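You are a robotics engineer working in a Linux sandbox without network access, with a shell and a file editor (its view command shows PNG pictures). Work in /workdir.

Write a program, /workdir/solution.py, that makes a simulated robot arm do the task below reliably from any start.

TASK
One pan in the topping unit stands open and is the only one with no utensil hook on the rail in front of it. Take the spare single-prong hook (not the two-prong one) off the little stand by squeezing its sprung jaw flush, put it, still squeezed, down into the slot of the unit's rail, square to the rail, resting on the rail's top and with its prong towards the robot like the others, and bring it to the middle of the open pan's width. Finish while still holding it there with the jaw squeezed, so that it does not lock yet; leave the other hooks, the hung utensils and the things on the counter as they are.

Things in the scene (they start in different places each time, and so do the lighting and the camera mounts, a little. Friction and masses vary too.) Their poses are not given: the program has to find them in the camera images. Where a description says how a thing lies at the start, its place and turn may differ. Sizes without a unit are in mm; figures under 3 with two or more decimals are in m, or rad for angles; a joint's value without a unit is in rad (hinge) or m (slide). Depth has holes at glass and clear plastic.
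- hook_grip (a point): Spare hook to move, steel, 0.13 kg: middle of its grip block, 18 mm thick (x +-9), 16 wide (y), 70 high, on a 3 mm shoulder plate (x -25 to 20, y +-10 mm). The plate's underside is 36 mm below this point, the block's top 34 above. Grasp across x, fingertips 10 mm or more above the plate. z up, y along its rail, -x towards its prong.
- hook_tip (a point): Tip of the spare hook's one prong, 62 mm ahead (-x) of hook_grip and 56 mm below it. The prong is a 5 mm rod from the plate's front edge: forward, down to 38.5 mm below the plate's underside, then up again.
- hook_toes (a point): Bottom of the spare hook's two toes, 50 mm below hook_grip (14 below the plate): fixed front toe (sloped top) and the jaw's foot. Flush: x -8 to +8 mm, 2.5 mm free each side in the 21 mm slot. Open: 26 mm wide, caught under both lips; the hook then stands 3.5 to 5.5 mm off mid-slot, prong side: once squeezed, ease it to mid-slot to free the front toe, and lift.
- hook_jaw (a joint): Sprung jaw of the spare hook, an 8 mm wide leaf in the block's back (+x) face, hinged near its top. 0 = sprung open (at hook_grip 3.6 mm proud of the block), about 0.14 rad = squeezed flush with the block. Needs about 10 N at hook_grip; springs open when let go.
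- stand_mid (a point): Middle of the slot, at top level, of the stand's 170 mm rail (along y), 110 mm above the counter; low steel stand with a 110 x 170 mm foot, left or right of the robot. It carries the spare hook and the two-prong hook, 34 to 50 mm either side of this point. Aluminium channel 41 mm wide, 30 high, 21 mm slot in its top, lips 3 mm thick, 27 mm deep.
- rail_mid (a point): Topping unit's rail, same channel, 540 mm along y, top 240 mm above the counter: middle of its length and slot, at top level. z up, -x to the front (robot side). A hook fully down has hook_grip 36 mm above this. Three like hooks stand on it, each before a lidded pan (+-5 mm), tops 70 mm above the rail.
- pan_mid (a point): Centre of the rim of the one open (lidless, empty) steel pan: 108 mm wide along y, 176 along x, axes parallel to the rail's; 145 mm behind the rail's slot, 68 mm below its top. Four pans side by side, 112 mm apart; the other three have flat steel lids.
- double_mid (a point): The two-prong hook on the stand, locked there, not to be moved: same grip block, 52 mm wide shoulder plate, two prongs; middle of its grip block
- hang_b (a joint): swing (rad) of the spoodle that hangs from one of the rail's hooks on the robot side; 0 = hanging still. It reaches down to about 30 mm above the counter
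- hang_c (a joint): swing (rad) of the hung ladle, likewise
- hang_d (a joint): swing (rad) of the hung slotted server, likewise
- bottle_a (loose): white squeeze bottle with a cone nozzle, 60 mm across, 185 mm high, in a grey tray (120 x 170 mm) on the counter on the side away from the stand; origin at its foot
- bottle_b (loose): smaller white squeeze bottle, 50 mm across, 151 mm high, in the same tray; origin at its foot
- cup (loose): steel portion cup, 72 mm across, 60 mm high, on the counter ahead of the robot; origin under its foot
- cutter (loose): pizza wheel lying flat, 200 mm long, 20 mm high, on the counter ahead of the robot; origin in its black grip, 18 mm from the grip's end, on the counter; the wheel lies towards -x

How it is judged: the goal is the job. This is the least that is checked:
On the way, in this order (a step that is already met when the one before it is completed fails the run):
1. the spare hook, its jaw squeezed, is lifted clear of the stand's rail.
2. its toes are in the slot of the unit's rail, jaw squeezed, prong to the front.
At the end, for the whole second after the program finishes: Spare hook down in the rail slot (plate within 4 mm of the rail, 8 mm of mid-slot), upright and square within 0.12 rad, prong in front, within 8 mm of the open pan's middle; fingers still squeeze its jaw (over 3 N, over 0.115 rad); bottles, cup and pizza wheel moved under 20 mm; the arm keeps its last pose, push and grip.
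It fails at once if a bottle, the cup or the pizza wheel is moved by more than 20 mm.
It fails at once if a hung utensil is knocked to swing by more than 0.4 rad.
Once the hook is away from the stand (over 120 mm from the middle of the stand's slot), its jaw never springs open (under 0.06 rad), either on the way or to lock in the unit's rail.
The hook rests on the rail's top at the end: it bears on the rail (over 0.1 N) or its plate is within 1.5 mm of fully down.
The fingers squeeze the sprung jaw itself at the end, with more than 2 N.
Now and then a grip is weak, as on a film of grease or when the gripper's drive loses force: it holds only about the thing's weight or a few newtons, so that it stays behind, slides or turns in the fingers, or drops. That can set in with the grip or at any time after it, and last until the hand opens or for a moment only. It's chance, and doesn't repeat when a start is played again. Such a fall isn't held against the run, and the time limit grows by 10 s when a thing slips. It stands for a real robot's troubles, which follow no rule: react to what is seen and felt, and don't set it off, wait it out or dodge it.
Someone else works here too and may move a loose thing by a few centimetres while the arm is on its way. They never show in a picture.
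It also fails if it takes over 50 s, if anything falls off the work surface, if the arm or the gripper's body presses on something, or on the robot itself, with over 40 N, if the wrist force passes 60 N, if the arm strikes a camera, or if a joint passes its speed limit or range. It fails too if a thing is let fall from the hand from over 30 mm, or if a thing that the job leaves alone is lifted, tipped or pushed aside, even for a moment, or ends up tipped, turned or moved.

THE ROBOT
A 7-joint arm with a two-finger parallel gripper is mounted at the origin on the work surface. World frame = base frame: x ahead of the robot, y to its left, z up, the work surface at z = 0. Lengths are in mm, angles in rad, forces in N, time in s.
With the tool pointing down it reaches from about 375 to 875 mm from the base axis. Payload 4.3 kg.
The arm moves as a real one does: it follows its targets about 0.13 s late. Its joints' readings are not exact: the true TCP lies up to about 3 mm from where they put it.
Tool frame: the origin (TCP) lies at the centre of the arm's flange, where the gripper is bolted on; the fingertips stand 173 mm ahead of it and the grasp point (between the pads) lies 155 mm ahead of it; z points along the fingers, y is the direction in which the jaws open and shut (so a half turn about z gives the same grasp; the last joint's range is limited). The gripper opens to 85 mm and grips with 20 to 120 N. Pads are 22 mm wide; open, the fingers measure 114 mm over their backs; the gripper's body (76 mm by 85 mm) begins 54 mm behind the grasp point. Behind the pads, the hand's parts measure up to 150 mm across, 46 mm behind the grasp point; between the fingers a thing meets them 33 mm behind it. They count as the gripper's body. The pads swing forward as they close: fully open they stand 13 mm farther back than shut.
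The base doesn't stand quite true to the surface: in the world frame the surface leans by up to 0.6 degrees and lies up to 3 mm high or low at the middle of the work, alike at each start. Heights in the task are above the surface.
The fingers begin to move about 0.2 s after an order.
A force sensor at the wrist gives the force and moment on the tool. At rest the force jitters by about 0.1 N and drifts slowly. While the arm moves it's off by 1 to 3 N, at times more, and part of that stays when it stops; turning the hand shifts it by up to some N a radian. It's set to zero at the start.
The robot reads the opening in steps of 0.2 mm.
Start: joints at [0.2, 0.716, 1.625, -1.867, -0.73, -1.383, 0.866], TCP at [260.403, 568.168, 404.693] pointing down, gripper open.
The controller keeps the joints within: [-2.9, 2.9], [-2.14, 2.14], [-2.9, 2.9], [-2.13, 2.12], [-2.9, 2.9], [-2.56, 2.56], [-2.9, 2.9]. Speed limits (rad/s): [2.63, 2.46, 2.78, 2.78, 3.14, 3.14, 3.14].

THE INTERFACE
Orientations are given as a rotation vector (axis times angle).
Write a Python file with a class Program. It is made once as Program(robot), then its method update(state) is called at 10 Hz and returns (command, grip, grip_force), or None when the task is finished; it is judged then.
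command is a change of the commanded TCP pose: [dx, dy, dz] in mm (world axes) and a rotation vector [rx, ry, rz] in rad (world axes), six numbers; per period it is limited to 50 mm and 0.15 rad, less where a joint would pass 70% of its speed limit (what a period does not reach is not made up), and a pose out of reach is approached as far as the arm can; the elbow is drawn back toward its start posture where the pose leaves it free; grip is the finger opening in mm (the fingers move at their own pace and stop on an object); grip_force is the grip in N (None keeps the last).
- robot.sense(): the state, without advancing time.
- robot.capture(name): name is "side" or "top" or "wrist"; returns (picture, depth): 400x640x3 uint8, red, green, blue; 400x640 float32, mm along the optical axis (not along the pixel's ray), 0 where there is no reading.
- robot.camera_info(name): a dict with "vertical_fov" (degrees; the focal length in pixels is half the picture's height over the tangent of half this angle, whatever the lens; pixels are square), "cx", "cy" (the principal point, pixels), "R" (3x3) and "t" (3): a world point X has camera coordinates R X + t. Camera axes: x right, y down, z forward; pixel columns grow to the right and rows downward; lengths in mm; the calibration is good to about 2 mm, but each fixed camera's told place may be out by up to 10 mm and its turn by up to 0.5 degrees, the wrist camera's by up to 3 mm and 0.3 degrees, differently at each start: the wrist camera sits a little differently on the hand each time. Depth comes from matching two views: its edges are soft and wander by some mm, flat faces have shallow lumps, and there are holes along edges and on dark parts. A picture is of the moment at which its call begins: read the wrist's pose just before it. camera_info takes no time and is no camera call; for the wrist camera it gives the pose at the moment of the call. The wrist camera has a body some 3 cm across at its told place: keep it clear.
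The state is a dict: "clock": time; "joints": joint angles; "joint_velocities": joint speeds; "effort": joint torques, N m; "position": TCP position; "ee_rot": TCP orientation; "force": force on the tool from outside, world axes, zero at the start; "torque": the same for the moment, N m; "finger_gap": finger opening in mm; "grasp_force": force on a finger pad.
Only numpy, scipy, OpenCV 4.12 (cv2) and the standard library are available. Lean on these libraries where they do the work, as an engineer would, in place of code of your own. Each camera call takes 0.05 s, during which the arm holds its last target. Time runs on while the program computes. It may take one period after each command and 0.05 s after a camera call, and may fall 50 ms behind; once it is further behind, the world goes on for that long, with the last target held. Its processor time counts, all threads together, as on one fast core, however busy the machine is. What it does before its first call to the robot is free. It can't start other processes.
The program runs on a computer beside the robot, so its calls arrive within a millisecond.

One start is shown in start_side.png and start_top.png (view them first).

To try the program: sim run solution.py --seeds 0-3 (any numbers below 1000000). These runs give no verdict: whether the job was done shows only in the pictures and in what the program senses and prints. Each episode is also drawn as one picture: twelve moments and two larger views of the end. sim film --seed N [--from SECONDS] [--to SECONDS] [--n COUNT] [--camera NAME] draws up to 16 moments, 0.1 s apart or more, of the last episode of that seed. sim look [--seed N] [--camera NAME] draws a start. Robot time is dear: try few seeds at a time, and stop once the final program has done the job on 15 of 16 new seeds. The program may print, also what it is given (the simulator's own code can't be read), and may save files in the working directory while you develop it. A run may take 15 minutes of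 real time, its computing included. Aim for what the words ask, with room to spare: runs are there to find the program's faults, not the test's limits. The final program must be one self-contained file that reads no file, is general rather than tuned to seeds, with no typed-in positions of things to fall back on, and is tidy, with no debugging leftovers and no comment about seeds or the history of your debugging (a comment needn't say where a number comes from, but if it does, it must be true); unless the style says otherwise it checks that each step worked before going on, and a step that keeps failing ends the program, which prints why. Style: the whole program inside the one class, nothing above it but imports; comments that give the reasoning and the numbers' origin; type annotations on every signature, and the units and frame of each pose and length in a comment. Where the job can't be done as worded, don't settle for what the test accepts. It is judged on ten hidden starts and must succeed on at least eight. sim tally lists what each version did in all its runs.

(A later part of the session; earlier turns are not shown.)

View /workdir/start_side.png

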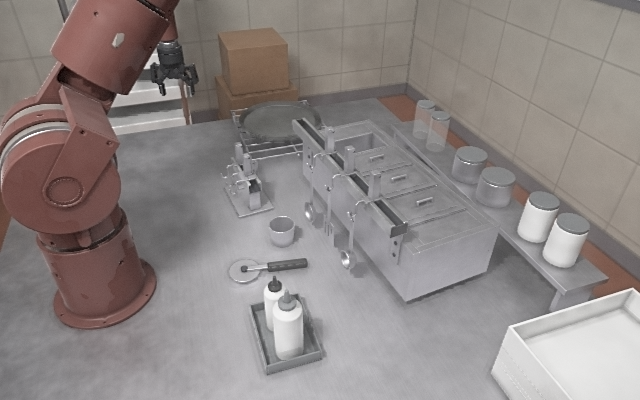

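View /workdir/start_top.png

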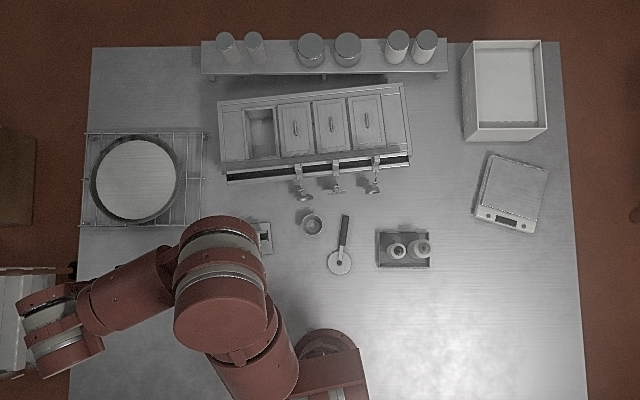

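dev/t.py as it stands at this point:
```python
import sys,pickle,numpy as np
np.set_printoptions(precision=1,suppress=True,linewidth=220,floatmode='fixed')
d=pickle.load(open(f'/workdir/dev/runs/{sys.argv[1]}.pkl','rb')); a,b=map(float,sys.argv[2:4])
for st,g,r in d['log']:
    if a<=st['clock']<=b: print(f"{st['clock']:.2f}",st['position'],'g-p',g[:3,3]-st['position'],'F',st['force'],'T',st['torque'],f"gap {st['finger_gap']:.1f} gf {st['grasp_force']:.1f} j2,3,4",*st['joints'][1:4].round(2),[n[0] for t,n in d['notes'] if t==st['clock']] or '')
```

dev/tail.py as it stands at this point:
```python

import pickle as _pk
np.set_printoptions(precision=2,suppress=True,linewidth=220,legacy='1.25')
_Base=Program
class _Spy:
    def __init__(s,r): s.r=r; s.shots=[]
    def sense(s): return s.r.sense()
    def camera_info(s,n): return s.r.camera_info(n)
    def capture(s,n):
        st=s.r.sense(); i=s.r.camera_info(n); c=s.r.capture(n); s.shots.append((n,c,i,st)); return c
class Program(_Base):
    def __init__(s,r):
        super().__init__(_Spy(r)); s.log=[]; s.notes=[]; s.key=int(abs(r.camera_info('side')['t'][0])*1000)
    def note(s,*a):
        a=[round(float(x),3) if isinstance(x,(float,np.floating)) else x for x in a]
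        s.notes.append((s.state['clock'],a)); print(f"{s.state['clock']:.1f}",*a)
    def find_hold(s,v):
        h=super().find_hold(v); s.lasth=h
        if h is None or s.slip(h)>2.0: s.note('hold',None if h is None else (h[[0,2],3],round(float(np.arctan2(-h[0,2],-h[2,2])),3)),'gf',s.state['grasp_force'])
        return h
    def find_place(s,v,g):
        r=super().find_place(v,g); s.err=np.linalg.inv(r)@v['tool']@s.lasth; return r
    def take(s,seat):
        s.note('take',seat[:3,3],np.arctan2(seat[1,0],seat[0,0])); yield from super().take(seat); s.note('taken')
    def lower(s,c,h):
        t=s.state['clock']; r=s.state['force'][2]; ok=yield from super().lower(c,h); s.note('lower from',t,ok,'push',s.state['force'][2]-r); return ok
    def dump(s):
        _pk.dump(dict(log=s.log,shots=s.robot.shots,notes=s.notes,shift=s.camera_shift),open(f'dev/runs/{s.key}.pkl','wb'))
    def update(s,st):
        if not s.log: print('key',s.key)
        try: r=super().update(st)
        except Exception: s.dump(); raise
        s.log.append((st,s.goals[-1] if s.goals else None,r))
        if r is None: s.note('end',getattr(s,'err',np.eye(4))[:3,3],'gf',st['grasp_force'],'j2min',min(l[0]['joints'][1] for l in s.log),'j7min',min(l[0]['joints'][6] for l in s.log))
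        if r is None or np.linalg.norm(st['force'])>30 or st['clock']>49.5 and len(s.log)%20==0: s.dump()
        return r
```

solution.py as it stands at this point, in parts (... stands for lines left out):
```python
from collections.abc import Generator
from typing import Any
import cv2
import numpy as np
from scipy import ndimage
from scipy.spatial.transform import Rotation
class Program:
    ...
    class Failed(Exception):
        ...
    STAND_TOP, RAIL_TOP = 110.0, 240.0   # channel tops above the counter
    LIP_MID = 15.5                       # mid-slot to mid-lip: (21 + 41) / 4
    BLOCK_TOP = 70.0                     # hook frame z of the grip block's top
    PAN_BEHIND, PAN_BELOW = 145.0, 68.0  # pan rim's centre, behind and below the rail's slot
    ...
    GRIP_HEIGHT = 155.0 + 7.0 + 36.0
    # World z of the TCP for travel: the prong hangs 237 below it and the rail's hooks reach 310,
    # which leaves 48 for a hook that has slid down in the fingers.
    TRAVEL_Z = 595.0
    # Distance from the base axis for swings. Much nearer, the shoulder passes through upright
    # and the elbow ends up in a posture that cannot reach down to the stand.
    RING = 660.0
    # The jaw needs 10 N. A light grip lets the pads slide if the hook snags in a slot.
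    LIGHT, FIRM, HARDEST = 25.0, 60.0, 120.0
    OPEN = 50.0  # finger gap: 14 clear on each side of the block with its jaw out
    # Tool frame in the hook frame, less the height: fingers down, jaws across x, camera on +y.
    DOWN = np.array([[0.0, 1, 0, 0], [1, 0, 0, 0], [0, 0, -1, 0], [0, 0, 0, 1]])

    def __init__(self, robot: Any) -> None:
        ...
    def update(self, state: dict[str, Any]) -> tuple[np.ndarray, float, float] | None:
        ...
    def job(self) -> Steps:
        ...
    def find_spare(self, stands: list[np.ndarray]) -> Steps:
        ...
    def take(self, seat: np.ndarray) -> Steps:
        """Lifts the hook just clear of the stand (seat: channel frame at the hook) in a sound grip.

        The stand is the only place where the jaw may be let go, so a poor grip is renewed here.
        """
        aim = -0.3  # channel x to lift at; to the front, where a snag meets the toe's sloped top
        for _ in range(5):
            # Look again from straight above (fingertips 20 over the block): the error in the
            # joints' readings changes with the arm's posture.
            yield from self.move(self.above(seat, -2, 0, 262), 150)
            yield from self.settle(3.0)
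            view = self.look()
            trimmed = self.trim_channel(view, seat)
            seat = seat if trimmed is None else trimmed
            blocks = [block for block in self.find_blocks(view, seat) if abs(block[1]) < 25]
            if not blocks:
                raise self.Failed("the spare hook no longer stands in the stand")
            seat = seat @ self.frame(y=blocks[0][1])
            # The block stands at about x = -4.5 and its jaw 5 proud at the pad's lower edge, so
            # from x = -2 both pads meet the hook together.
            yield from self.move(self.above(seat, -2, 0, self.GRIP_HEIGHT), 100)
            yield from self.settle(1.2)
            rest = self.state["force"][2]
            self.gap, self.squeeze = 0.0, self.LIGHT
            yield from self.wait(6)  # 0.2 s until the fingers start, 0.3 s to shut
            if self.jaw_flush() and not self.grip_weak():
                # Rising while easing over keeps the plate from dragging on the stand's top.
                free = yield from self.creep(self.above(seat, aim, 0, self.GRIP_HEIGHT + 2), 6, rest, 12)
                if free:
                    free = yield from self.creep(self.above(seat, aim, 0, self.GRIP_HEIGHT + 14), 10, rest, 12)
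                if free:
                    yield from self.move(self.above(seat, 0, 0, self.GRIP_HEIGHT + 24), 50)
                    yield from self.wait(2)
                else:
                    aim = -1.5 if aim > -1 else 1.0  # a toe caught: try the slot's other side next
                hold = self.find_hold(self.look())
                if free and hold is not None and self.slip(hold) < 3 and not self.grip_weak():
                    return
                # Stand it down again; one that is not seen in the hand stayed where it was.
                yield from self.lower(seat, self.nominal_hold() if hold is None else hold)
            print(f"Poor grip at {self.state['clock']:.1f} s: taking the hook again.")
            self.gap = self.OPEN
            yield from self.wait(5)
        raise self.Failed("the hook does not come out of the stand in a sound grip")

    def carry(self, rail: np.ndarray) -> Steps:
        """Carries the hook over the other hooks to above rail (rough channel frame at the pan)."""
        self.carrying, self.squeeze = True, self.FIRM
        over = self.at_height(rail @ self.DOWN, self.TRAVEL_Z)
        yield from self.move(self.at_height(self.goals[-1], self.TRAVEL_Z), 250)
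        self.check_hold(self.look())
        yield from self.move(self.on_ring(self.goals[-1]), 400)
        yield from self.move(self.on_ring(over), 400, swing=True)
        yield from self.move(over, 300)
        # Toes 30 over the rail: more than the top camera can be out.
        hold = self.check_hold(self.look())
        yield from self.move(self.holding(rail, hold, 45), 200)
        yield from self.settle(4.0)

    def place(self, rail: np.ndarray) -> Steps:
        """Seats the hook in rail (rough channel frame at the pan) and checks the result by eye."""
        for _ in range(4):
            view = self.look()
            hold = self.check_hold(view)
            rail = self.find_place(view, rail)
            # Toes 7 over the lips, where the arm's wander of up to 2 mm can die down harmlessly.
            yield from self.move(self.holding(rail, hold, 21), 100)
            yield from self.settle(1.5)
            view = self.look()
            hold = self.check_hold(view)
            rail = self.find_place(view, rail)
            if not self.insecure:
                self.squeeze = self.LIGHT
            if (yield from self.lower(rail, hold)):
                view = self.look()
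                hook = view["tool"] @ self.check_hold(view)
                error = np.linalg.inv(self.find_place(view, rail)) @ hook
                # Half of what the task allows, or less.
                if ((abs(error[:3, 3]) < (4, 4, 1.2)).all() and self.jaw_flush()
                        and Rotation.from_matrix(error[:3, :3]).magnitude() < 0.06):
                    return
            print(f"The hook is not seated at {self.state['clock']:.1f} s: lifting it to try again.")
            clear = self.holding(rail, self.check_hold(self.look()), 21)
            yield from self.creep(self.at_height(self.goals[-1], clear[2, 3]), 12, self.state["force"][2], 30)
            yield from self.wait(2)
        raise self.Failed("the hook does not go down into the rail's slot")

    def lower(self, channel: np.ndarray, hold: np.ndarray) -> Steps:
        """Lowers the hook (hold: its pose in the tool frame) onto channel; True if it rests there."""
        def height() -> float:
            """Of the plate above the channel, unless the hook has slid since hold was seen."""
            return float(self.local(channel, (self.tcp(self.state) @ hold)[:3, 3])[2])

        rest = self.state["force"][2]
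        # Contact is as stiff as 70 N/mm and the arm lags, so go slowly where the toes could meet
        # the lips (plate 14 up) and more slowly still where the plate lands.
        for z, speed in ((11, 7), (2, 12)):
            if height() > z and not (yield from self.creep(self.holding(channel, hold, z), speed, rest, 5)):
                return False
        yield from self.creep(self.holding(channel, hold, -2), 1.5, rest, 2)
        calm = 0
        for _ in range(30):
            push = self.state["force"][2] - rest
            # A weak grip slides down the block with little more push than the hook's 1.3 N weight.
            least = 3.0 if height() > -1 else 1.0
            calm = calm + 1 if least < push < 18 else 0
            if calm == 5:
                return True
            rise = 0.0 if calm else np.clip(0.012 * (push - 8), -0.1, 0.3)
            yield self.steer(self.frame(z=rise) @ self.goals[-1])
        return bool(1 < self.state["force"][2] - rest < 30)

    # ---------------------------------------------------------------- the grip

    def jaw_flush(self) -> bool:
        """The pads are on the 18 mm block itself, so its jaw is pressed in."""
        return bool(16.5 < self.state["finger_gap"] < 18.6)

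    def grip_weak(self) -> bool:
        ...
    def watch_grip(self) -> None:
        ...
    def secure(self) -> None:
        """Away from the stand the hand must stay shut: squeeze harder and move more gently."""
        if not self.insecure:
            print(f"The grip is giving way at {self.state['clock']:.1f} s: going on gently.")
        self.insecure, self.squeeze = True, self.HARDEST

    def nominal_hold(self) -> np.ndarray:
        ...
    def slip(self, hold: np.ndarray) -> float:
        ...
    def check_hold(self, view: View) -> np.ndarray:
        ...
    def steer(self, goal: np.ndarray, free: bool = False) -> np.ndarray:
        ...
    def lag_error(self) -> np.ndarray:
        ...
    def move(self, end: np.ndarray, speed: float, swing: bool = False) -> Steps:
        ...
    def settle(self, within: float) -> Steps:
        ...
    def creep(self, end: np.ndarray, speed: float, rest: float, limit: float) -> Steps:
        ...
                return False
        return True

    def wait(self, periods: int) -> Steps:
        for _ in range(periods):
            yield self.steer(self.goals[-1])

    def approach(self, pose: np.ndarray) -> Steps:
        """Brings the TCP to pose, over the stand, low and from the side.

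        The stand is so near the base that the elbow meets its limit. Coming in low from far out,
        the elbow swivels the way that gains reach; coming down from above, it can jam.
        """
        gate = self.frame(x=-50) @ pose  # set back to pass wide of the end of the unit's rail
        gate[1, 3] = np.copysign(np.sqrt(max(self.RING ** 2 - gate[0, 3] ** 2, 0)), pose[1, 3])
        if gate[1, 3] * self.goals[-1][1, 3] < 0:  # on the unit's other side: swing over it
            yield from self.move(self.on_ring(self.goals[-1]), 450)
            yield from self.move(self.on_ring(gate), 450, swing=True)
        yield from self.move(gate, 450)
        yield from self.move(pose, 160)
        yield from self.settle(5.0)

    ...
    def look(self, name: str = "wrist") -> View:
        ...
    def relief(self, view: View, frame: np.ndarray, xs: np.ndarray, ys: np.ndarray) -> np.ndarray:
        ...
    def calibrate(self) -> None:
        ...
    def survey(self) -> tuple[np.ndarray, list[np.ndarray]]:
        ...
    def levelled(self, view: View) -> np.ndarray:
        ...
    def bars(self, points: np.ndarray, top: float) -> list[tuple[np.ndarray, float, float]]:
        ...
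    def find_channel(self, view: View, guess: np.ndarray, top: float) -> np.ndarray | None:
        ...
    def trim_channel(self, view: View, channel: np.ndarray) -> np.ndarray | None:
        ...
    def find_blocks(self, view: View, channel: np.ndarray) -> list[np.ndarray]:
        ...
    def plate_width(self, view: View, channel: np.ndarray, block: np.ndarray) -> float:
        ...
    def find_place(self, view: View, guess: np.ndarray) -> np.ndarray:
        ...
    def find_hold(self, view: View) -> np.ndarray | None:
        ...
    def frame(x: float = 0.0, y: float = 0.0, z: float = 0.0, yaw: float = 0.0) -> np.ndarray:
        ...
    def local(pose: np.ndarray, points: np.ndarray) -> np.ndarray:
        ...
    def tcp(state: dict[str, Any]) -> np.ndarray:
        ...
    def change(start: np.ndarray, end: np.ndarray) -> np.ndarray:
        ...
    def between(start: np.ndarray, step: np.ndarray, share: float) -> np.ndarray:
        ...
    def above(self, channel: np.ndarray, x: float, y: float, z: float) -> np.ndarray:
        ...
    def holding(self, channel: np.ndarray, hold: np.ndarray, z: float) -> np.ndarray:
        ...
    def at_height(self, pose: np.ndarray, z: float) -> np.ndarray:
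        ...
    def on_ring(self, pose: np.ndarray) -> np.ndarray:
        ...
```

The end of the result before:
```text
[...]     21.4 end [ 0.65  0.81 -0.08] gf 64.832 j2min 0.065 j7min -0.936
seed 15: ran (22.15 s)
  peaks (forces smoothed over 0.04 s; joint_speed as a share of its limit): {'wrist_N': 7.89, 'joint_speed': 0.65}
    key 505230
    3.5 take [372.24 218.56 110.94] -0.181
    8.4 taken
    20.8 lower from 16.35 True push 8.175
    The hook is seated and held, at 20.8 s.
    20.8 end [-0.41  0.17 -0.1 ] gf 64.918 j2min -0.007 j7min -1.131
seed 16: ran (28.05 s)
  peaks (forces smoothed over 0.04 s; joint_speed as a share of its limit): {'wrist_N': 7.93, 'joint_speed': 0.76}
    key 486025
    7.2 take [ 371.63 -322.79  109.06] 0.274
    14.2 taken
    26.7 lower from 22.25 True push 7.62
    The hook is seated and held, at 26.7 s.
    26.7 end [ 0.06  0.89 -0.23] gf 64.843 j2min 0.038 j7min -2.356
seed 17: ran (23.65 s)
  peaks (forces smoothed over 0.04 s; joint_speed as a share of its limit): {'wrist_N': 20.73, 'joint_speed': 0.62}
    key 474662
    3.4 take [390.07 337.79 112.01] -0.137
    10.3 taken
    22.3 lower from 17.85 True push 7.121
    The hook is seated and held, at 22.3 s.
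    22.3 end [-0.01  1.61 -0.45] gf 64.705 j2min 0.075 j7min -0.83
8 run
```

```bash
cd /workdir; python3 dev/t.py 516557 6.4 14.5 | cut -c1-150 | awk '$1<10.3 || NR%4==0'; echo;  python3 dev/t.py 474662 3 24 | cut -c1-150 | awk '($1<9.5 && NR%2==0) || $1>20.8'
```

```text
6.45 [358.9 234.2 305.6] g-p [ 0.9 -1.7  0.5] F [-0.0 -0.4  0.3] T [ 0.0 -0.0 -0.0] gap 50.1 gf 0.0 j2,3,4 0.38 0.07 -2.12 
6.55 [359.0 234.2 305.6] g-p [ 0.8 -1.7  0.5] F [-0.5 -0.5 -0.0] T [ 0.0 -0.0 -0.0] gap 50.1 gf 0.0 j2,3,4 0.38 0.07 -2.12 
6.65 [359.1 234.0 305.6] g-p [ 0.7 -1.5  0.5] F [-0.2 -0.6 -0.3] T [ 0.0 -0.0 -0.0] gap 50.1 gf 0.0 j2,3,4 0.38 0.07 -2.12 
6.75 [359.2 233.8 305.6] g-p [ 0.6 -1.4  0.5] F [ 0.0 -0.3  0.1] T [ 0.0 -0.0 -0.0] gap 50.1 gf 0.0 j2,3,4 0.38 0.07 -2.12 
6.85 [359.3 233.5 305.6] g-p [ 0.5 -1.0  0.5] F [-0.3 -0.5  0.3] T [ 0.0  0.0 -0.0] gap 50.1 gf 0.0 j2,3,4 0.38 0.07 -2.12 
6.95 [359.5 233.0 305.7] g-p [ 0.3 -0.6  0.4] F [-0.3 -0.4  0.1] T [ 0.0 -0.0 -0.0] gap 50.1 gf 0.0 j2,3,4 0.38 0.07 -2.12 
7.05 [359.6 232.8 305.7] g-p [ 0.2 -0.4  0.4] F [-0.0 -0.3  0.0] T [ 0.0 -0.0 -0.0] gap 50.1 gf 0.0 j2,3,4 0.38 0.07 -2.12 
7.15 [359.6 232.8 305.7] g-p [ 0.2 -0.3  0.4] F [ 0.1 -0.3 -0.2] T [ 0.0  0.0 -0.0] gap 50.1 gf 0.0 j2,3,4 0.38 0.07 -2.12 
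7.25 [359.6 232.8 305.7] g-p [ 0.2 -0.4  0.4] F [-0.2 -0.7 -0.1] T [ 0.0  0.0 -0.0] gap 50.1 gf 0.0 j2,3,4 0.38 0.07 -2.12 
7.35 [359.6 232.8 305.7] g-p [ 0.2 -0.4  0.4] F [-0.1 -0.5 -0.0] T [ 0.0 -0.0 -0.0] gap 36.8 gf 0.0 j2,3,4 0.38 0.07 -2.12 
7.45 [359.6 232.8 305.7] g-p [ 0.2 -0.4  0.4] F [-1.9 -1.5  2.2] T [-0.1  0.1 -0.0] gap 21.8 gf 4.1 j2,3,4 0.38 0.07 -2.12 
7.55 [359.6 232.8 305.7] g-p [ 0.2 -0.4  0.4] F [ 0.5 -1.2  6.5] T [-0.1 -0.0 -0.0] gap 17.6 gf 31.6 j2,3,4 0.38 0.07 -2.12 
7.65 [359.6 232.8 305.7] g-p [ 0.5 -0.4  0.8] F [ 0.2 -1.0  6.4] T [-0.1 -0.0 -0.0] gap 17.6 gf 31.6 j2,3,4 0.38 0.07 -2.12 
7.75 [359.6 232.8 305.7] g-p [ 0.9 -0.5  1.2] F [ 0.5 -1.1  6.3] T [-0.1 -0.0 -0.0] gap 17.6 gf 31.6 j2,3,4 0.38 0.07 -2.12 
7.85 [359.7 232.7 305.8] g-p [ 1.1 -0.4  1.5] F [-0.2 -0.5 -1.1] T [ 0.0 -0.0 -0.0] gap 17.6 gf 30.7 j2,3,4 0.38 0.07 -2.12 
7.95 [360.1 232.6 306.1] g-p [ 1.0 -0.4  1.6] F [-0.5 -0.8 -1.1] T [ 0.0 -0.0 -0.0] gap 17.6 gf 30.7 j2,3,4 0.38 0.07 -2.12 
8.05 [361.0 232.9 306.7] g-p [ 0.4 -0.7  1.3] F [-0.3 -0.8 -1.4] T [ 0.0 -0.0 -0.0] gap 17.6 gf 30.7 j2,3,4 0.38 0.07 -2.12 
8.15 [361.5 232.8 307.3] g-p [ 0.0 -0.6  1.8] F [-0.3  0.2 -1.3] T [ 0.0 -0.0 -0.0] gap 17.6 gf 30.7 j2,3,4 0.38 0.07 -2.12 
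8.25 [361.5 232.4 307.7] g-p [ 0.0 -0.2  2.4] F [-0.7 -0.6 -1.1] T [ 0.0 -0.0 -0.0] gap 17.6 gf 30.7 j2,3,4 0.38 0.07 -2.12 
8.35 [361.5 232.2 308.4] g-p [-0.0 -0.0  2.7] F [-0.3 -0.8 -0.9] T [ 0.0 -0.0 -0.0] gap 17.6 gf 30.7 j2,3,4 0.38 0.07 -2.12 
8.45 [361.5 232.1 309.4] g-p [0.0 0.1 2.7] F [-0.1 -0.7 -1.5] T [ 0.0 -0.0 -0.0] gap 17.6 gf 30.7 j2,3,4 0.38 0.07 -2.12 
8.55 [361.5 232.1 310.6] g-p [-0.0  0.1  2.5] F [-0.1 -0.6 -1.5] T [ 0.0 -0.0 -0.0] gap 17.6 gf 30.7 j2,3,4 0.37 0.07 -2.12 
8.65 [361.6 232.0 311.7] g-p [-0.1  0.2  2.4] F [-0.5 -0.5 -0.6] T [ 0.0 -0.0 -0.0] gap 17.6 gf 30.7 j2,3,4 0.37 0.07 -2.11 
8.75 [361.6 231.9 312.7] g-p [-0.1  0.3  2.4] F [-0.3 -0.7 -1.7] T [ 0.0 -0.0 -0.0] gap 17.6 gf 30.7 j2,3,4 0.37 0.07 -2.11 
8.85 [361.6 231.8 313.6] g-p [-0.2  0.4  2.5] F [-0.6 -0.4 -1.8] T [ 0.0 -0.0 -0.0] gap 17.6 gf 30.7 j2,3,4 0.37 0.07 -2.11 
8.95 [361.7 231.7 314.6] g-p [-0.2  0.5  2.5] F [-0.5 -0.7 -1.7] T [ 0.0 -0.0 -0.0] gap 17.6 gf 30.7 j2,3,4 0.37 0.07 -2.11 
9.05 [361.7 231.6 315.6] g-p [-0.3  0.6  2.5] F [-0.1 -0.5 -1.5] T [ 0.0 -0.0 -0.0] gap 17.6 gf 30.9 j2,3,4 0.36 0.07 -2.11 
9.15 [361.8 231.6 316.7] g-p [-0.3  0.6  2.4] F [ 0.1 -0.3 -0.8] T [ 0.0 -0.0 -0.0] gap 17.9 gf 10.8 j2,3,4 0.36 0.07 -2.11 
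9.25 [361.7 231.8 317.6] g-p [-0.2  0.3  2.4] F [ 0.0 -0.9 -1.2] T [ 0.0 -0.0 -0.0] gap 17.6 gf 31.8 j2,3,4 0.36 0.07 -2.11 
9.35 [361.6 232.1 318.6] g-p [-0.1  0.0  4.1] F [-0.1 -0.8 -1.9] T [ 0.0  0.0 -0.0] gap 17.6 gf 31.8 j2,3,4 0.36 0.07 -2.11 
9.45 [361.6 232.2 319.7] g-p [ 0.1 -0.1  7.8] F [-0.1 -0.8 -1.9] T [ 0.0 -0.0 -0.0] gap 17.6 gf 31.8 j2,3,4 0.36 0.07 -2.11 
9.55 [361.3 232.1 321.6] g-p [0.4 0.0 8.5] F [-0.7 -0.2 -1.9] T [ 0.0 -0.0 -0.0] gap 17.6 gf 31.8 j2,3,4 0.35 0.07 -2.11 
9.65 [361.4 232.1 325.4] g-p [0.4 0.1 4.7] F [-0.5  0.2 -1.6] T [ 0.0  0.0 -0.0] gap 17.6 gf 31.8 j2,3,4 0.35 0.07 -2.1 
9.75 [361.9 232.5 329.4] g-p [-0.1 -0.3  0.6] F [-0.0 -1.0 -1.0] T [ 0.0 -0.0 -0.0] gap 17.6 gf 31.8 j2,3,4 0.34 0.07 -2.1 
9.85 [362.2 232.7 331.0] g-p [-0.4 -0.3 -1.5] F [-0.5 -0.5 -1.1] T [ 0.0 -0.0 -0.0] gap 17.6 gf 31.8 j2,3,4 0.34 0.07 -2.1 ['hold']
10.00 [362.1 232.7 331.0] g-p [-0.3  0.0 -2.2] F [-0.3 -0.4 -1.3] T [ 0.0 -0.0 -0.0] gap 17.6 gf 31.8 j2,3,4 0.34 0.07 -2.1 
10.10 [362.1 232.6 330.8] g-p [-0.2  0.3 -2.5] F [-0.6 -0.5 -1.3] T [ 0.0 -0.0 -0.0] gap 17.6 gf 31.8 j2,3,4 0.34 0.07 -2.1 
10.20 [362.0 232.6 329.8] g-p [-0.1  0.7 -2.1] F [-0.2 -0.5 -1.5] T [ 0.0 -0.0 -0.0] gap 17.6 gf 31.8 j2,3,4 0.34 0.07 -2.1 
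10.40 [361.9 232.5 327.3] g-p [ 0.1  1.3 -0.9] F [ 0.4 -0.4 -1.2] T [ 0.0 -0.0 -0.0] gap 17.6 gf 31.8 j2,3,4 0.34 0.07 -2.1 
10.80 [361.5 235.2 325.0] g-p [ 0.7 -0.2 -1.0] F [-0.2 -0.7 -0.5] T [ 0.0 -0.0 -0.0] gap 17.6 gf 31.8 j2,3,4 0.35 0.07 -2.1 
11.20 [361.9 235.5 322.4] g-p [ 0.5  0.6 -0.9] F [-0.1 -0.5 -1.1] T [ 0.0 -0.0 -0.0] gap 17.6 gf 31.9 j2,3,4 0.36 0.07 -2.1 
11.60 [362.0 236.4 319.6] g-p [ 0.4 -0.0 -2.1] F [ 0.1 -0.6 -0.9] T [ 0.0 -0.0 -0.0] gap 17.6 gf 31.9 j2,3,4 0.36 0.07 -2.1 
12.00 [363.1 236.9 315.6] g-p [-0.7 -0.5 -2.6] F [-0.0 -1.0 -1.3] T [ 0.0 -0.0 -0.0] gap 17.6 gf 31.9 j2,3,4 0.37 0.06 -2.1 
12.40 [363.4 237.4 312.0] g-p [-1.0 -1.0 -0.5] F [-0.1 -0.9 -1.0] T [ 0.0 -0.0 -0.0] gap 17.6 gf 31.9 j2,3,4 0.38 0.06 -2.1 
12.80 [362.4 236.6 311.2] g-p [ 0.0 -0.2 -0.3] F [ 0.2 -0.5 -1.0] T [ 0.0 -0.0 -0.0] gap 17.6 gf 31.9 j2,3,4 0.38 0.06 -2.1 
13.20 [362.4 236.7 310.4] g-p [ 0.0 -0.3 -0.0] F [-0.2 -0.6 -0.9] T [ 0.0 -0.0 -0.0] gap 17.6 gf 31.9 j2,3,4 0.39 0.05 -2.1 
13.60 [362.1 236.4 309.6] g-p [ 0.3 -0.0  0.1] F [ 0.2 -0.8 -0.9] T [ 0.0 -0.0 -0.0] gap 17.6 gf 31.9 j2,3,4 0.39 0.05 -2.1 
14.00 [362.1 236.4 309.3] g-p [ 0.3 -0.0  0.3] F [-2.2 -0.6 10.9] T [ 0.0  0.4 -0.0] gap 17.6 gf 33.3 j2,3,4 0.39 0.05 -2.1 
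14.40 [362.1 236.4 309.3] g-p [ 0.3 -0.0  0.3] F [-2.5 -0.8 10.9] T [-0.0  0.4 -0.0] gap 17.6 gf 33.3 j2,3,4 0.39 0.05 -2.1 

3.15 [361.8 277.0 415.0] g-p [  1.2 -10.8  -0.0] F [-0.4  1.0 -0.4] T [-0.0 -0.0 -0.0] gap 50.1 gf 0.0 j2,3,4 0.12 0.87 -2.13 
3.35 [363.0 266.6 415.1] g-p [ 1.3  3.4 -2.2] F [-1.1 -0.6 -0.1] T [-0.0 -0.0 -0.0] gap 50.1 gf 0.0 j2,3,4 0.12 0.81 -2.13 ['take']
3.60 [361.9 270.9 413.1] g-p [  9.9  20.5 -12.5] F [-0.5  0.1 -0.1] T [-0.0  0.0 -0.0] gap 50.1 gf 0.0 j2,3,4 0.12 0.82 -2.13 
3.80 [367.8 288.5 400.8] g-p [ 11.5  24.3 -12.4] F [-0.8  0.0 -0.3] T [ 0.0 -0.0 -0.0] gap 50.1 gf 0.0 j2,3,4 0.17 0.83 -2.11 
4.00 [375.2 311.0 387.4] g-p [ 11.6  23.3 -11.2] F [-0.3 -1.2 -1.7] T [ 0.0 -0.0 -0.0] gap 50.1 gf 0.0 j2,3,4 0.23 0.84 -2.09 
4.20 [382.5 331.8 375.5] g-p [ 5.6  6.3 -1.4] F [-0.6  0.5  0.0] T [ 0.0 -0.1 -0.0] gap 50.1 gf 0.0 j2,3,4 0.29 0.84 -2.06 
4.40 [385.5 341.1 371.3] g-p [ 2.6 -3.1  2.8] F [-0.4  0.3  0.4] T [ 0.0 -0.0 -0.0] gap 50.1 gf 0.0 j2,3,4 0.31 0.84 -2.05 
4.60 [386.0 341.2 373.2] g-p [ 2.1 -3.2  0.8] F [-0.9 -0.1  0.4] T [ 0.0 -0.0 -0.0] gap 50.1 gf 0.0 j2,3,4 0.31 0.84 -2.05 
4.80 [386.3 340.8 373.7] g-p [ 1.8 -2.7  0.3] F [-0.7 -0.5 -0.1] T [ 0.0 -0.0 -0.0] gap 50.1 gf 0.0 j2,3,4 0.31 0.84 -2.05 
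5.00 [386.7 340.2 373.6] g-p [ 1.3 -2.0 -4.5] F [-0.6 -0.0 -0.2] T [ 0.0 -0.0 -0.0] gap 50.1 gf 0.0 j2,3,4 0.31 0.84 -2.05 
5.25 [388.7 341.2 372.7] g-p [ -0.8  -2.6 -21.6] F [-0.2 -0.2  0.8] T [-0.0 -0.0 -0.0] gap 50.1 gf 0.0 j2,3,4 0.31 0.84 -2.05 
5.45 [389.2 341.6 354.9] g-p [ -1.3  -2.6 -21.8] F [0.0 0.7 1.2] T [-0.0 -0.0 -0.0] gap 50.1 gf 0.0 j2,3,4 0.34 0.82 -2.06 
5.65 [386.5 340.9 333.2] g-p [  1.2  -1.4 -18.1] F [-1.1  0.2 -0.5] T [-0.0 -0.0 -0.0] gap 50.1 gf 0.0 j2,3,4 0.37 0.79 -2.08 
5.85 [387.0 341.8 317.0] g-p [ 0.7 -2.2 -6.8] F [-0.8 -0.1 -0.4] T [-0.0 -0.0  0.0] gap 50.1 gf 0.0 j2,3,4 0.4 0.75 -2.09 
6.05 [386.1 341.2 308.4] g-p [ 1.6 -1.6  1.9] F [-0.4  0.8  0.5] T [ 0.0 -0.0  0.0] gap 50.1 gf 0.0 j2,3,4 0.42 0.73 -2.1 
6.25 [386.2 341.4 308.4] g-p [ 1.6 -1.8  1.8] F [-0.4 -0.1  0.3] T [-0.0 -0.0 -0.0] gap 50.1 gf 0.0 j2,3,4 0.42 0.73 -2.1 
6.45 [386.6 341.4 310.1] g-p [ 1.1 -1.8  0.1] F [-0.5 -0.5  0.3] T [ 0.0 -0.0 -0.0] gap 50.1 gf 0.0 j2,3,4 0.41 0.73 -2.1 
6.65 [387.7 340.6 311.5] g-p [ 0.1 -1.0 -1.3] F [-0.3 -0.2 -0.0] T [-0.0 -0.0 -0.0] gap 50.1 gf 0.0 j2,3,4 0.41 0.73 -2.1 
6.85 [388.0 340.3 311.5] g-p [-0.2 -0.7 -1.3] F [-0.8 -0.1  0.1] T [-0.0 -0.0 -0.0] gap 50.1 gf 0.0 j2,3,4 0.41 0.73 -2.1 
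7.05 [388.0 340.3 311.5] g-p [-0.3 -0.7 -1.3] F [-0.6  0.0 -0.2] T [ 0.0 -0.0 -0.0] gap 50.1 gf 0.0 j2,3,4 0.41 0.73 -2.1 
7.25 [388.0 340.3 311.5] g-p [-0.3 -0.7 -1.2] F [-0.8 -0.2  0.1] T [ 0.0 -0.0 -0.0] gap 50.1 gf 0.0 j2,3,4 0.41 0.73 -2.1 
7.45 [387.9 340.3 310.7] g-p [-0.2 -0.7 -0.5] F [-0.5  0.2  0.1] T [ 0.0 -0.0 -0.0] gap 50.1 gf 0.0 j2,3,4 0.41 0.73 -2.1 
7.65 [387.9 340.1 310.3] g-p [-0.2 -0.5 -0.1] F [-0.6  0.2  0.2] T [ 0.0 -0.0 -0.0] gap 50.1 gf 0.0 j2,3,4 0.41 0.73 -2.1 
7.85 [388.0 339.3 310.1] g-p [-0.3  0.3  0.2] F [-0.3 -0.1 -0.3] T [-0.0 -0.0 -0.0] gap 36.8 gf 0.0 j2,3,4 0.41 0.73 -2.1 
8.05 [387.9 339.3 310.0] g-p [-0.2  0.3  0.3] F [-0.7 -1.3  7.1] T [-0.3  0.1  0.0] gap 17.6 gf 31.5 j2,3,4 0.41 0.73 -2.1 
8.25 [387.9 339.3 310.0] g-p [0.5 0.2 1.1] F [-1.0 -1.3  6.8] T [-0.3  0.1 -0.0] gap 17.6 gf 31.5 j2,3,4 0.41 0.73 -2.1 
8.45 [387.9 339.3 310.0] g-p [1.1 0.1 1.9] F [-1.0 -0.4  6.3] T [-0.1  0.1 -0.0] gap 17.6 gf 31.5 j2,3,4 0.41 0.73 -2.1 
8.65 [387.8 339.3 309.9] g-p [1.6 0.1 3.3] F [ 1.2 -0.3 10.7] T [-0.1 -0.3 -0.0] gap 17.6 gf 31.8 j2,3,4 0.41 0.73 -2.1 
8.85 [387.7 339.1 309.9] g-p [1.7 0.2 5.3] F [ 2.9  1.8 21.6] T [ 0.3 -0.6 -0.0] gap 17.6 gf 33.2 j2,3,4 0.41 0.73 -2.1 
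9.05 [387.2 337.4 310.4] g-p [2.2 2.0 6.9] F [ 0.4 -1.0 -1.8] T [-0.0 -0.0 -0.0] gap 17.6 gf 30.5 j2,3,4 0.41 0.73 -2.1 
9.25 [388.5 338.8 315.1] g-p [0.9 0.6 4.1] F [-0.3  0.2 -1.5] T [ 0.0 -0.0 -0.0] gap 17.6 gf 30.5 j2,3,4 0.4 0.73 -2.09 
9.45 [389.3 339.3 318.7] g-p [0.1 0.0 2.5] F [-0.7 -0.2 -1.5] T [ 0.0 -0.0 -0.0] gap 17.6 gf 30.5 j2,3,4 0.4 0.74 -2.09 
20.90 [606.9  62.0 441.5] g-p [-0.1  0.0 -0.3] F [-0.7 -0.3 -1.2] T [ 0.0 -0.1 -0.0] gap 17.2 gf 63.9 j2,3,4 0.63 1.66 -1.86 
21.00 [607.0  62.2 441.4] g-p [-0.2 -0.2 -0.3] F [-0.7 -0.3 -1.0] T [ 0.0 -0.0 -0.0] gap 17.2 gf 63.9 j2,3,4 0.63 1.66 -1.86 
21.10 [607.0  62.4 441.3] g-p [-0.2 -0.4 -0.3] F [-0.5 -0.2 -1.2] T [ 0.0 -0.0 -0.0] gap 17.2 gf 63.9 j2,3,4 0.63 1.66 -1.86 
21.20 [607.0  62.6 441.1] g-p [-0.2 -0.5 -0.3] F [-0.8 -0.4 -0.8] T [ 0.0 -0.0 -0.0] gap 17.2 gf 63.9 j2,3,4 0.63 1.66 -1.86 
21.30 [607.1  62.7 441.0] g-p [-0.3 -0.7 -0.3] F [-0.8 -0.5 -1.3] T [ 0.0 -0.0 -0.0] gap 17.2 gf 63.9 j2,3,4 0.63 1.66 -1.86 
21.40 [606.9  62.6 440.8] g-p [-0.1 -0.6 -0.3] F [-0.9 -0.5 -0.8] T [ 0.0 -0.0 -0.0] gap 17.2 gf 63.9 j2,3,4 0.63 1.66 -1.86 
21.50 [606.8  62.6 440.7] g-p [-0.0 -0.6 -0.3] F [-0.6 -0.0 -1.3] T [ 0.0 -0.0 -0.0] gap 17.2 gf 63.9 j2,3,4 0.63 1.66 -1.86 
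21.60 [606.8  62.7 440.5] g-p [ 0.0 -0.6 -0.3] F [-0.4 -0.2 -1.3] T [ 0.0 -0.0 -0.0] gap 17.2 gf 63.9 j2,3,4 0.63 1.66 -1.86 
21.70 [606.7  62.7 440.4] g-p [ 0.1 -0.7 -0.3] F [-0.8 -0.2 -1.3] T [ 0.0 -0.0 -0.0] gap 17.2 gf 63.9 j2,3,4 0.63 1.66 -1.86 
21.80 [606.7  62.8 440.2] g-p [ 0.1 -0.7 -0.3] F [-1.0 -0.3 -1.0] T [ 0.0 -0.0 -0.0] gap 17.2 gf 63.9 j2,3,4 0.63 1.66 -1.86 
21.90 [606.7  62.8 440.1] g-p [ 0.1 -0.8 -0.2] F [-1.6 -0.6  3.9] T [-0.1  0.1 -0.0] gap 17.2 gf 64.4 j2,3,4 0.63 1.66 -1.86 
22.00 [606.8  62.9 440.1] g-p [ 0.1 -0.9 -0.2] F [-1.3 -1.2  5.1] T [-0.2  0.1 -0.0] gap 17.2 gf 64.6 j2,3,4 0.63 1.66 -1.86 
22.10 [606.8  63.0 440.1] g-p [ 0.0 -1.0 -0.2] F [-1.2 -1.6  6.6] T [-0.2  0.1 -0.0] gap 17.2 gf 64.7 j2,3,4 0.63 1.66 -1.86 
22.20 [606.8  63.1 440.1] g-p [ 0.0 -1.1 -0.2] F [-1.0 -1.4  6.0] T [-0.2  0.0 -0.0] gap 17.2 gf 64.7 j2,3,4 0.63 1.66 -1.86 
22.30 [606.8  63.2 440.1] g-p [ 0.0 -1.2 -0.2] F [-0.9 -1.4  6.1] T [-0.2  0.0 -0.0] gap 17.2 gf 64.7 j2,3,4 0.63 1.66 -1.86 ['lower from', 'end']
```

```bash
cd /workdir; python3 - <<'E'
s=open('solution.py').read()
def rep(a,b):
    global s
    assert s.count(a)==1,a
    s=s.replace(a,b)
a=s.index("    def lower("); b=s.index("    # ---------------------------------------------------------------- the grip")
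s=s[:a]+'''    def lower(self, channel: np.ndarray, hold: np.ndarray, rest: float) -> Steps:
        """Lowers the hook (hold: its pose in the tool frame) until it touches channel; False if it
        is stopped short of the top. rest is the vertical force with the hook hanging free."""
        # Contact is as stiff as 70 N/mm and the arm lags, so it goes very slowly where the toes
        # could meet the lips (plate 14 up) and where the plate lands. Each stage: the plate's
        # height at its end, the speed, and the force that counts as contact.
        for z, speed, limit in ((16.5, 10, 5), (13, 2, 4), (3, 12, 5), (-1.5, 1.5, 2)):
            end = self.holding(channel, hold, z)
            if self.goals[-1][2, 3] > end[2, 3] and not (yield from self.creep(end, speed, rest, limit)):
                break
        return self.height(channel, hold) < 2.5

    def press(self, channel: np.ndarray, hold: np.ndarray, rest: float) -> Steps:
        """Keeps a light push on channel until it has been steady for 0.5 s; arguments as for lower."""
        calm = 0
        for _ in range(30):
            push = self.state["force"][2] - rest
            # A weak grip slides down the block with little more push than the hook's 1.3 N weight.
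            least = 3.0 if self.height(channel, hold) > -1 else 1.0
            calm = calm + 1 if least < push < 18 else 0
            if calm == 5:
                return True
            rise = 0.0 if calm else np.clip(0.012 * (push - 8), -0.1, 0.3)  # about 8 N, at 70 N/mm
            yield self.steer(self.frame(z=rise) @ self.goals[-1])
        return bool(1 < self.state["force"][2] - rest < 30)

    def height(self, channel: np.ndarray, hold: np.ndarray) -> float:
        """Of the plate above channel, if the hook is still at hold in the tool frame."""
        return float(self.local(channel, (self.tcp(self.state) @ hold)[:3, 3])[2])

'''+s[b:]
rep('''            if not self.insecure:
                self.squeeze = self.LIGHT
            if (yield from self.lower(rail, hold)):
''','''            rest = self.state["force"][2]
            if (yield from self.lower(rail, hold, rest)) and (yield from self.press(rail, hold, rest)):
''')
rep('''            clear = self.holding(rail, self.check_hold(self.look()), 21)
            yield from self.creep(self.at_height(self.goals[-1], clear[2, 3]), 12, self.state["force"][2], 30)
            yield from self.wait(2)
''','''            rise = 23 - self.height(rail, hold)
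            if not (yield from self.creep(self.frame(z=rise) @ self.goals[-1], 10, rest, 15)):
                raise self.Failed("the hook is caught in the rail's slot")
            yield from self.settle(3.0)
''')
rep('''                yield from self.lower(seat, self.nominal_hold() if hold is None else hold)
''','''                if not (yield from self.lower(seat, self.nominal_hold() if hold is None else hold, rest)):
                    raise self.Failed("the hook is badly held and does not go back into the stand")
''')
rep("rest is the vertical force with the hook hanging free.","rest is the vertical force when nothing is touched.")
rep('''        yield from self.move(self.at_height(self.goals[-1], self.TRAVEL_Z), 250)
        self.check_hold(self.look())
        yield from self.move(self.on_ring(self.goals[-1]), 400)
        yield from self.move(self.on_ring(over), 400, swing=True)
''','''        yield from self.cross(over)
''')
rep('''            yield from self.move(self.on_ring(self.goals[-1]), 450)
            yield from self.move(self.on_ring(gate), 450, swing=True)
''','''            yield from self.cross(gate)
''')
rep('''    def approach(self''','''    def cross(self, pose: np.ndarray) -> Steps:
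        """Goes up, out and round, over everything, to the bearing and the turn of the TCP pose."""
        yield from self.move(self.at_height(self.goals[-1], self.TRAVEL_Z), 300)
        if self.carrying:
            self.check_hold(self.look())
        yield from self.move(self.on_ring(self.goals[-1]), 400)
        yield from self.move(self.on_ring(pose), 450, swing=True)  # 50 mm a period is the limit

    def approach(self''')
rep("    # The jaw needs 10 N. A light grip lets the pads slide if the hook snags in a slot.","    # Grip forces. The jaw needs 10 N; the light grip lets the pads slide if a toe snags in the stand.")
open('solution.py','w').write(s)
t=open('dev/tail.py').read()
t=t.replace("def lower(s,c,h):","def lower(s,c,h,r):").replace("; r=s.state['force'][2]; ok=yield from super().lower(c,h)","; ok=yield from super().lower(c,h,r)")
t=t.replace("    def dump(s):","    def press(s,c,h,r):\n        ok=yield from super().press(c,h,r); s.note('press',ok,s.state['force'][2]-r); return ok\n    def dump(s):")
open('dev/tail.py','w').write(t)
E
cat > dev/inj1.py <<'E'
# toe caught at the first lift; toes land on a lip at the first insertion
_P=Program
class Program(_P):
    n=0; m=0
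    def creep(s,end,speed,rest,limit):
        if limit==12 and s.m<2:
            s.m+=1; end=s.frame(x=-4.5 if s.key%2 else 4.0)@end
        ok=yield from super().creep(end,speed,rest,limit)
        if limit==12 and not ok: s.m=2; s.note('snag',s.state['force'])
        return ok
    def find_place(s,v,g):
        r=super().find_place(v,g); s.n+=1
        return r@s.frame(x=5) if s.n<=2 else r
E
cat > dev/inj2.py <<'E'
# first try: hook "stays behind" (hand opened a little on the lift); second: gripped high and askew, as after a slip in transit
_P=Program
class Program(_P):
    n=0
    def above(s,c,x,y,z):
        p=super().above(c,x,y,z)
        if z<240:
            T=np.eye(4); T[:3,:3]=Rotation.from_rotvec((0,0.25 if s.key%2 else -0.25,0)).as_matrix()
            p=s.frame(z=14)@p@s.frame(z=155)@T@s.frame(z=-155)
        return p
    def slip(s,h): return super().slip(h) if s.carrying else 0.0
E
cat solution.py dev/tail.py dev/inj1.py > dev/w1.py; cat solution.py dev/tail.py dev/inj2.py > dev/w2.py
sim run dev/w1.py --seeds 11-12 | grep -v printed; sim run dev/w2.py --seeds 13-14 | grep -v printed
```

```text
seed 11: ran (33.75 s)
  peaks (forces smoothed over 0.04 s; joint_speed as a share of its limit): {'wrist_N': 15.11, 'joint_speed': 0.61}
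    key 508536
    8.0 take [ 369.92 -300.06  105.89] -0.181
    14.3 taken
    24.6 lower from 21.95 False push 5.303
    The hook is not seated at 24.6 s: lifting it to try again.
    32.0 lower from 26.75 True push 13.974
    32.4 press True 16.224
    The hook is seated and held, at 32.4 s.
    32.4 end [ 0.42 -0.51 -0.22] gf 65.94 j2min -0.043 j7min -1.894
seed 12: ran (40.85 s)
  peaks (forces smoothed over 0.04 s; joint_speed as a share of its limit): {'wrist_N': 16.45, 'joint_speed': 0.66}
    key 485475
    8.2 take [ 385.89 -286.34  108.38] 0.261
    12.2 snag [  9.43   2.13 -12.9 ]
    15.2 lower from 12.25 True push 5.103
    Poor grip at 15.2 s: taking the hook again.
    20.6 taken
    31.2 lower from 28.35 False push 6.572
    The hook is not seated at 31.2 s: lifting it to try again.
    39.1 lower from 33.95 True push 7.476
    39.5 press True 12.097
    The hook is seated and held, at 39.5 s.
    39.5 end [-0.11  1.2  -0.25] gf 65.498 j2min 0.039 j7min -2.291
seed 11 drawn, picture: /workdir/pics/film_36_11.png
seed 12 drawn, picture: /workdir/pics/film_36_12.png
2 run
seed 13: ran (19.7 s)
  peaks (forces smoothed over 0.04 s; joint_speed as a share of its limit): {'wrist_N': 9.78, 'joint_speed': 0.63}
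    key 493801
    3.8 take [386.69 188.1  110.67] -0.11
    10.6 taken
    12.0 hold (array([-14.78, 210.66]), -0.225) gf 64.081
    The grip is giving way at 12.0 s: going on gently.
    16.6 hold (array([-14.71, 210.93]), -0.223) gf 118.785
    18.2 hold (array([-14.78, 210.92]), -0.225) gf 118.636
    Giving up at 18.2 s: the wrist camera does not show the rail and the open pan.
    18.2 end [0. 0. 0.] gf 118.636 j2min -0.056 j7min -1.403
seed 14: stopped at 50.00 s: out of time (50.0 s)
  peaks (forces smoothed over 0.04 s; joint_speed as a share of its limit): {'wrist_N': 14.58, 'joint_speed': 0.6}
    key 506336
    3.5 take [403.44 310.16 108.97] -0.202
    9.7 taken
    11.1 hold (array([ 14.4 , 210.78]), 0.266) gf 64.185
    The grip is giving way at 11.1 s: going on gently.
    15.8 hold (array([ 14.13, 211.  ]), 0.259) gf 118.805
    17.5 hold (array([ 14.11, 211.03]), 0.259) gf 118.684
    18.4 hold (array([ 14.34, 210.97]), 0.264) gf 118.7
    24.1 lower from 18.35 True push 4.504
    24.5 press True 15.876
    24.5 hold (array([ 14.56, 210.9 ]), 0.268) gf 120.672
    The hook is not seated at 24.5 s: lifting it to try again.
    27.1 hold (array([ 14.16, 211.06]), 0.26) gf 119.108
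    28.8 hold (array([ 14.11, 211.  ]), 0.259) gf 119.025
    34.1 lower from 28.8 True push 2.53
    34.6 press True 7.798
    34.6 hold (array([ 14.14, 211.06]), 0.259) gf 119.693
    The hook is not seated at 34.6 s: lifting it to try again.
    37.3 hold (array([ 14.11, 211.12]), 0.259) gf 119.148
    38.2 hold (array([ 14.32, 211.01]), 0.263) gf 119.11
    42.8 lower from 38.25 True push 8.917
    43.2 press True 12.605
    43.2 hold (array([ 14.47, 210.97]), 0.266) gf 120.316
    The hook is not seated at 43.2 s: lifting it to try again.
    45.9 hold (array([ 14.18, 211.07]), 0.26) gf 119.169
    46.5 hold (array([ 14.39, 210.98]), 0.265) gf 119.109
seed 13 drawn, picture: /workdir/pics/film_38_13.png
seed 14 drawn, picture: /workdir/pics/film_38_14.png
2 run
```

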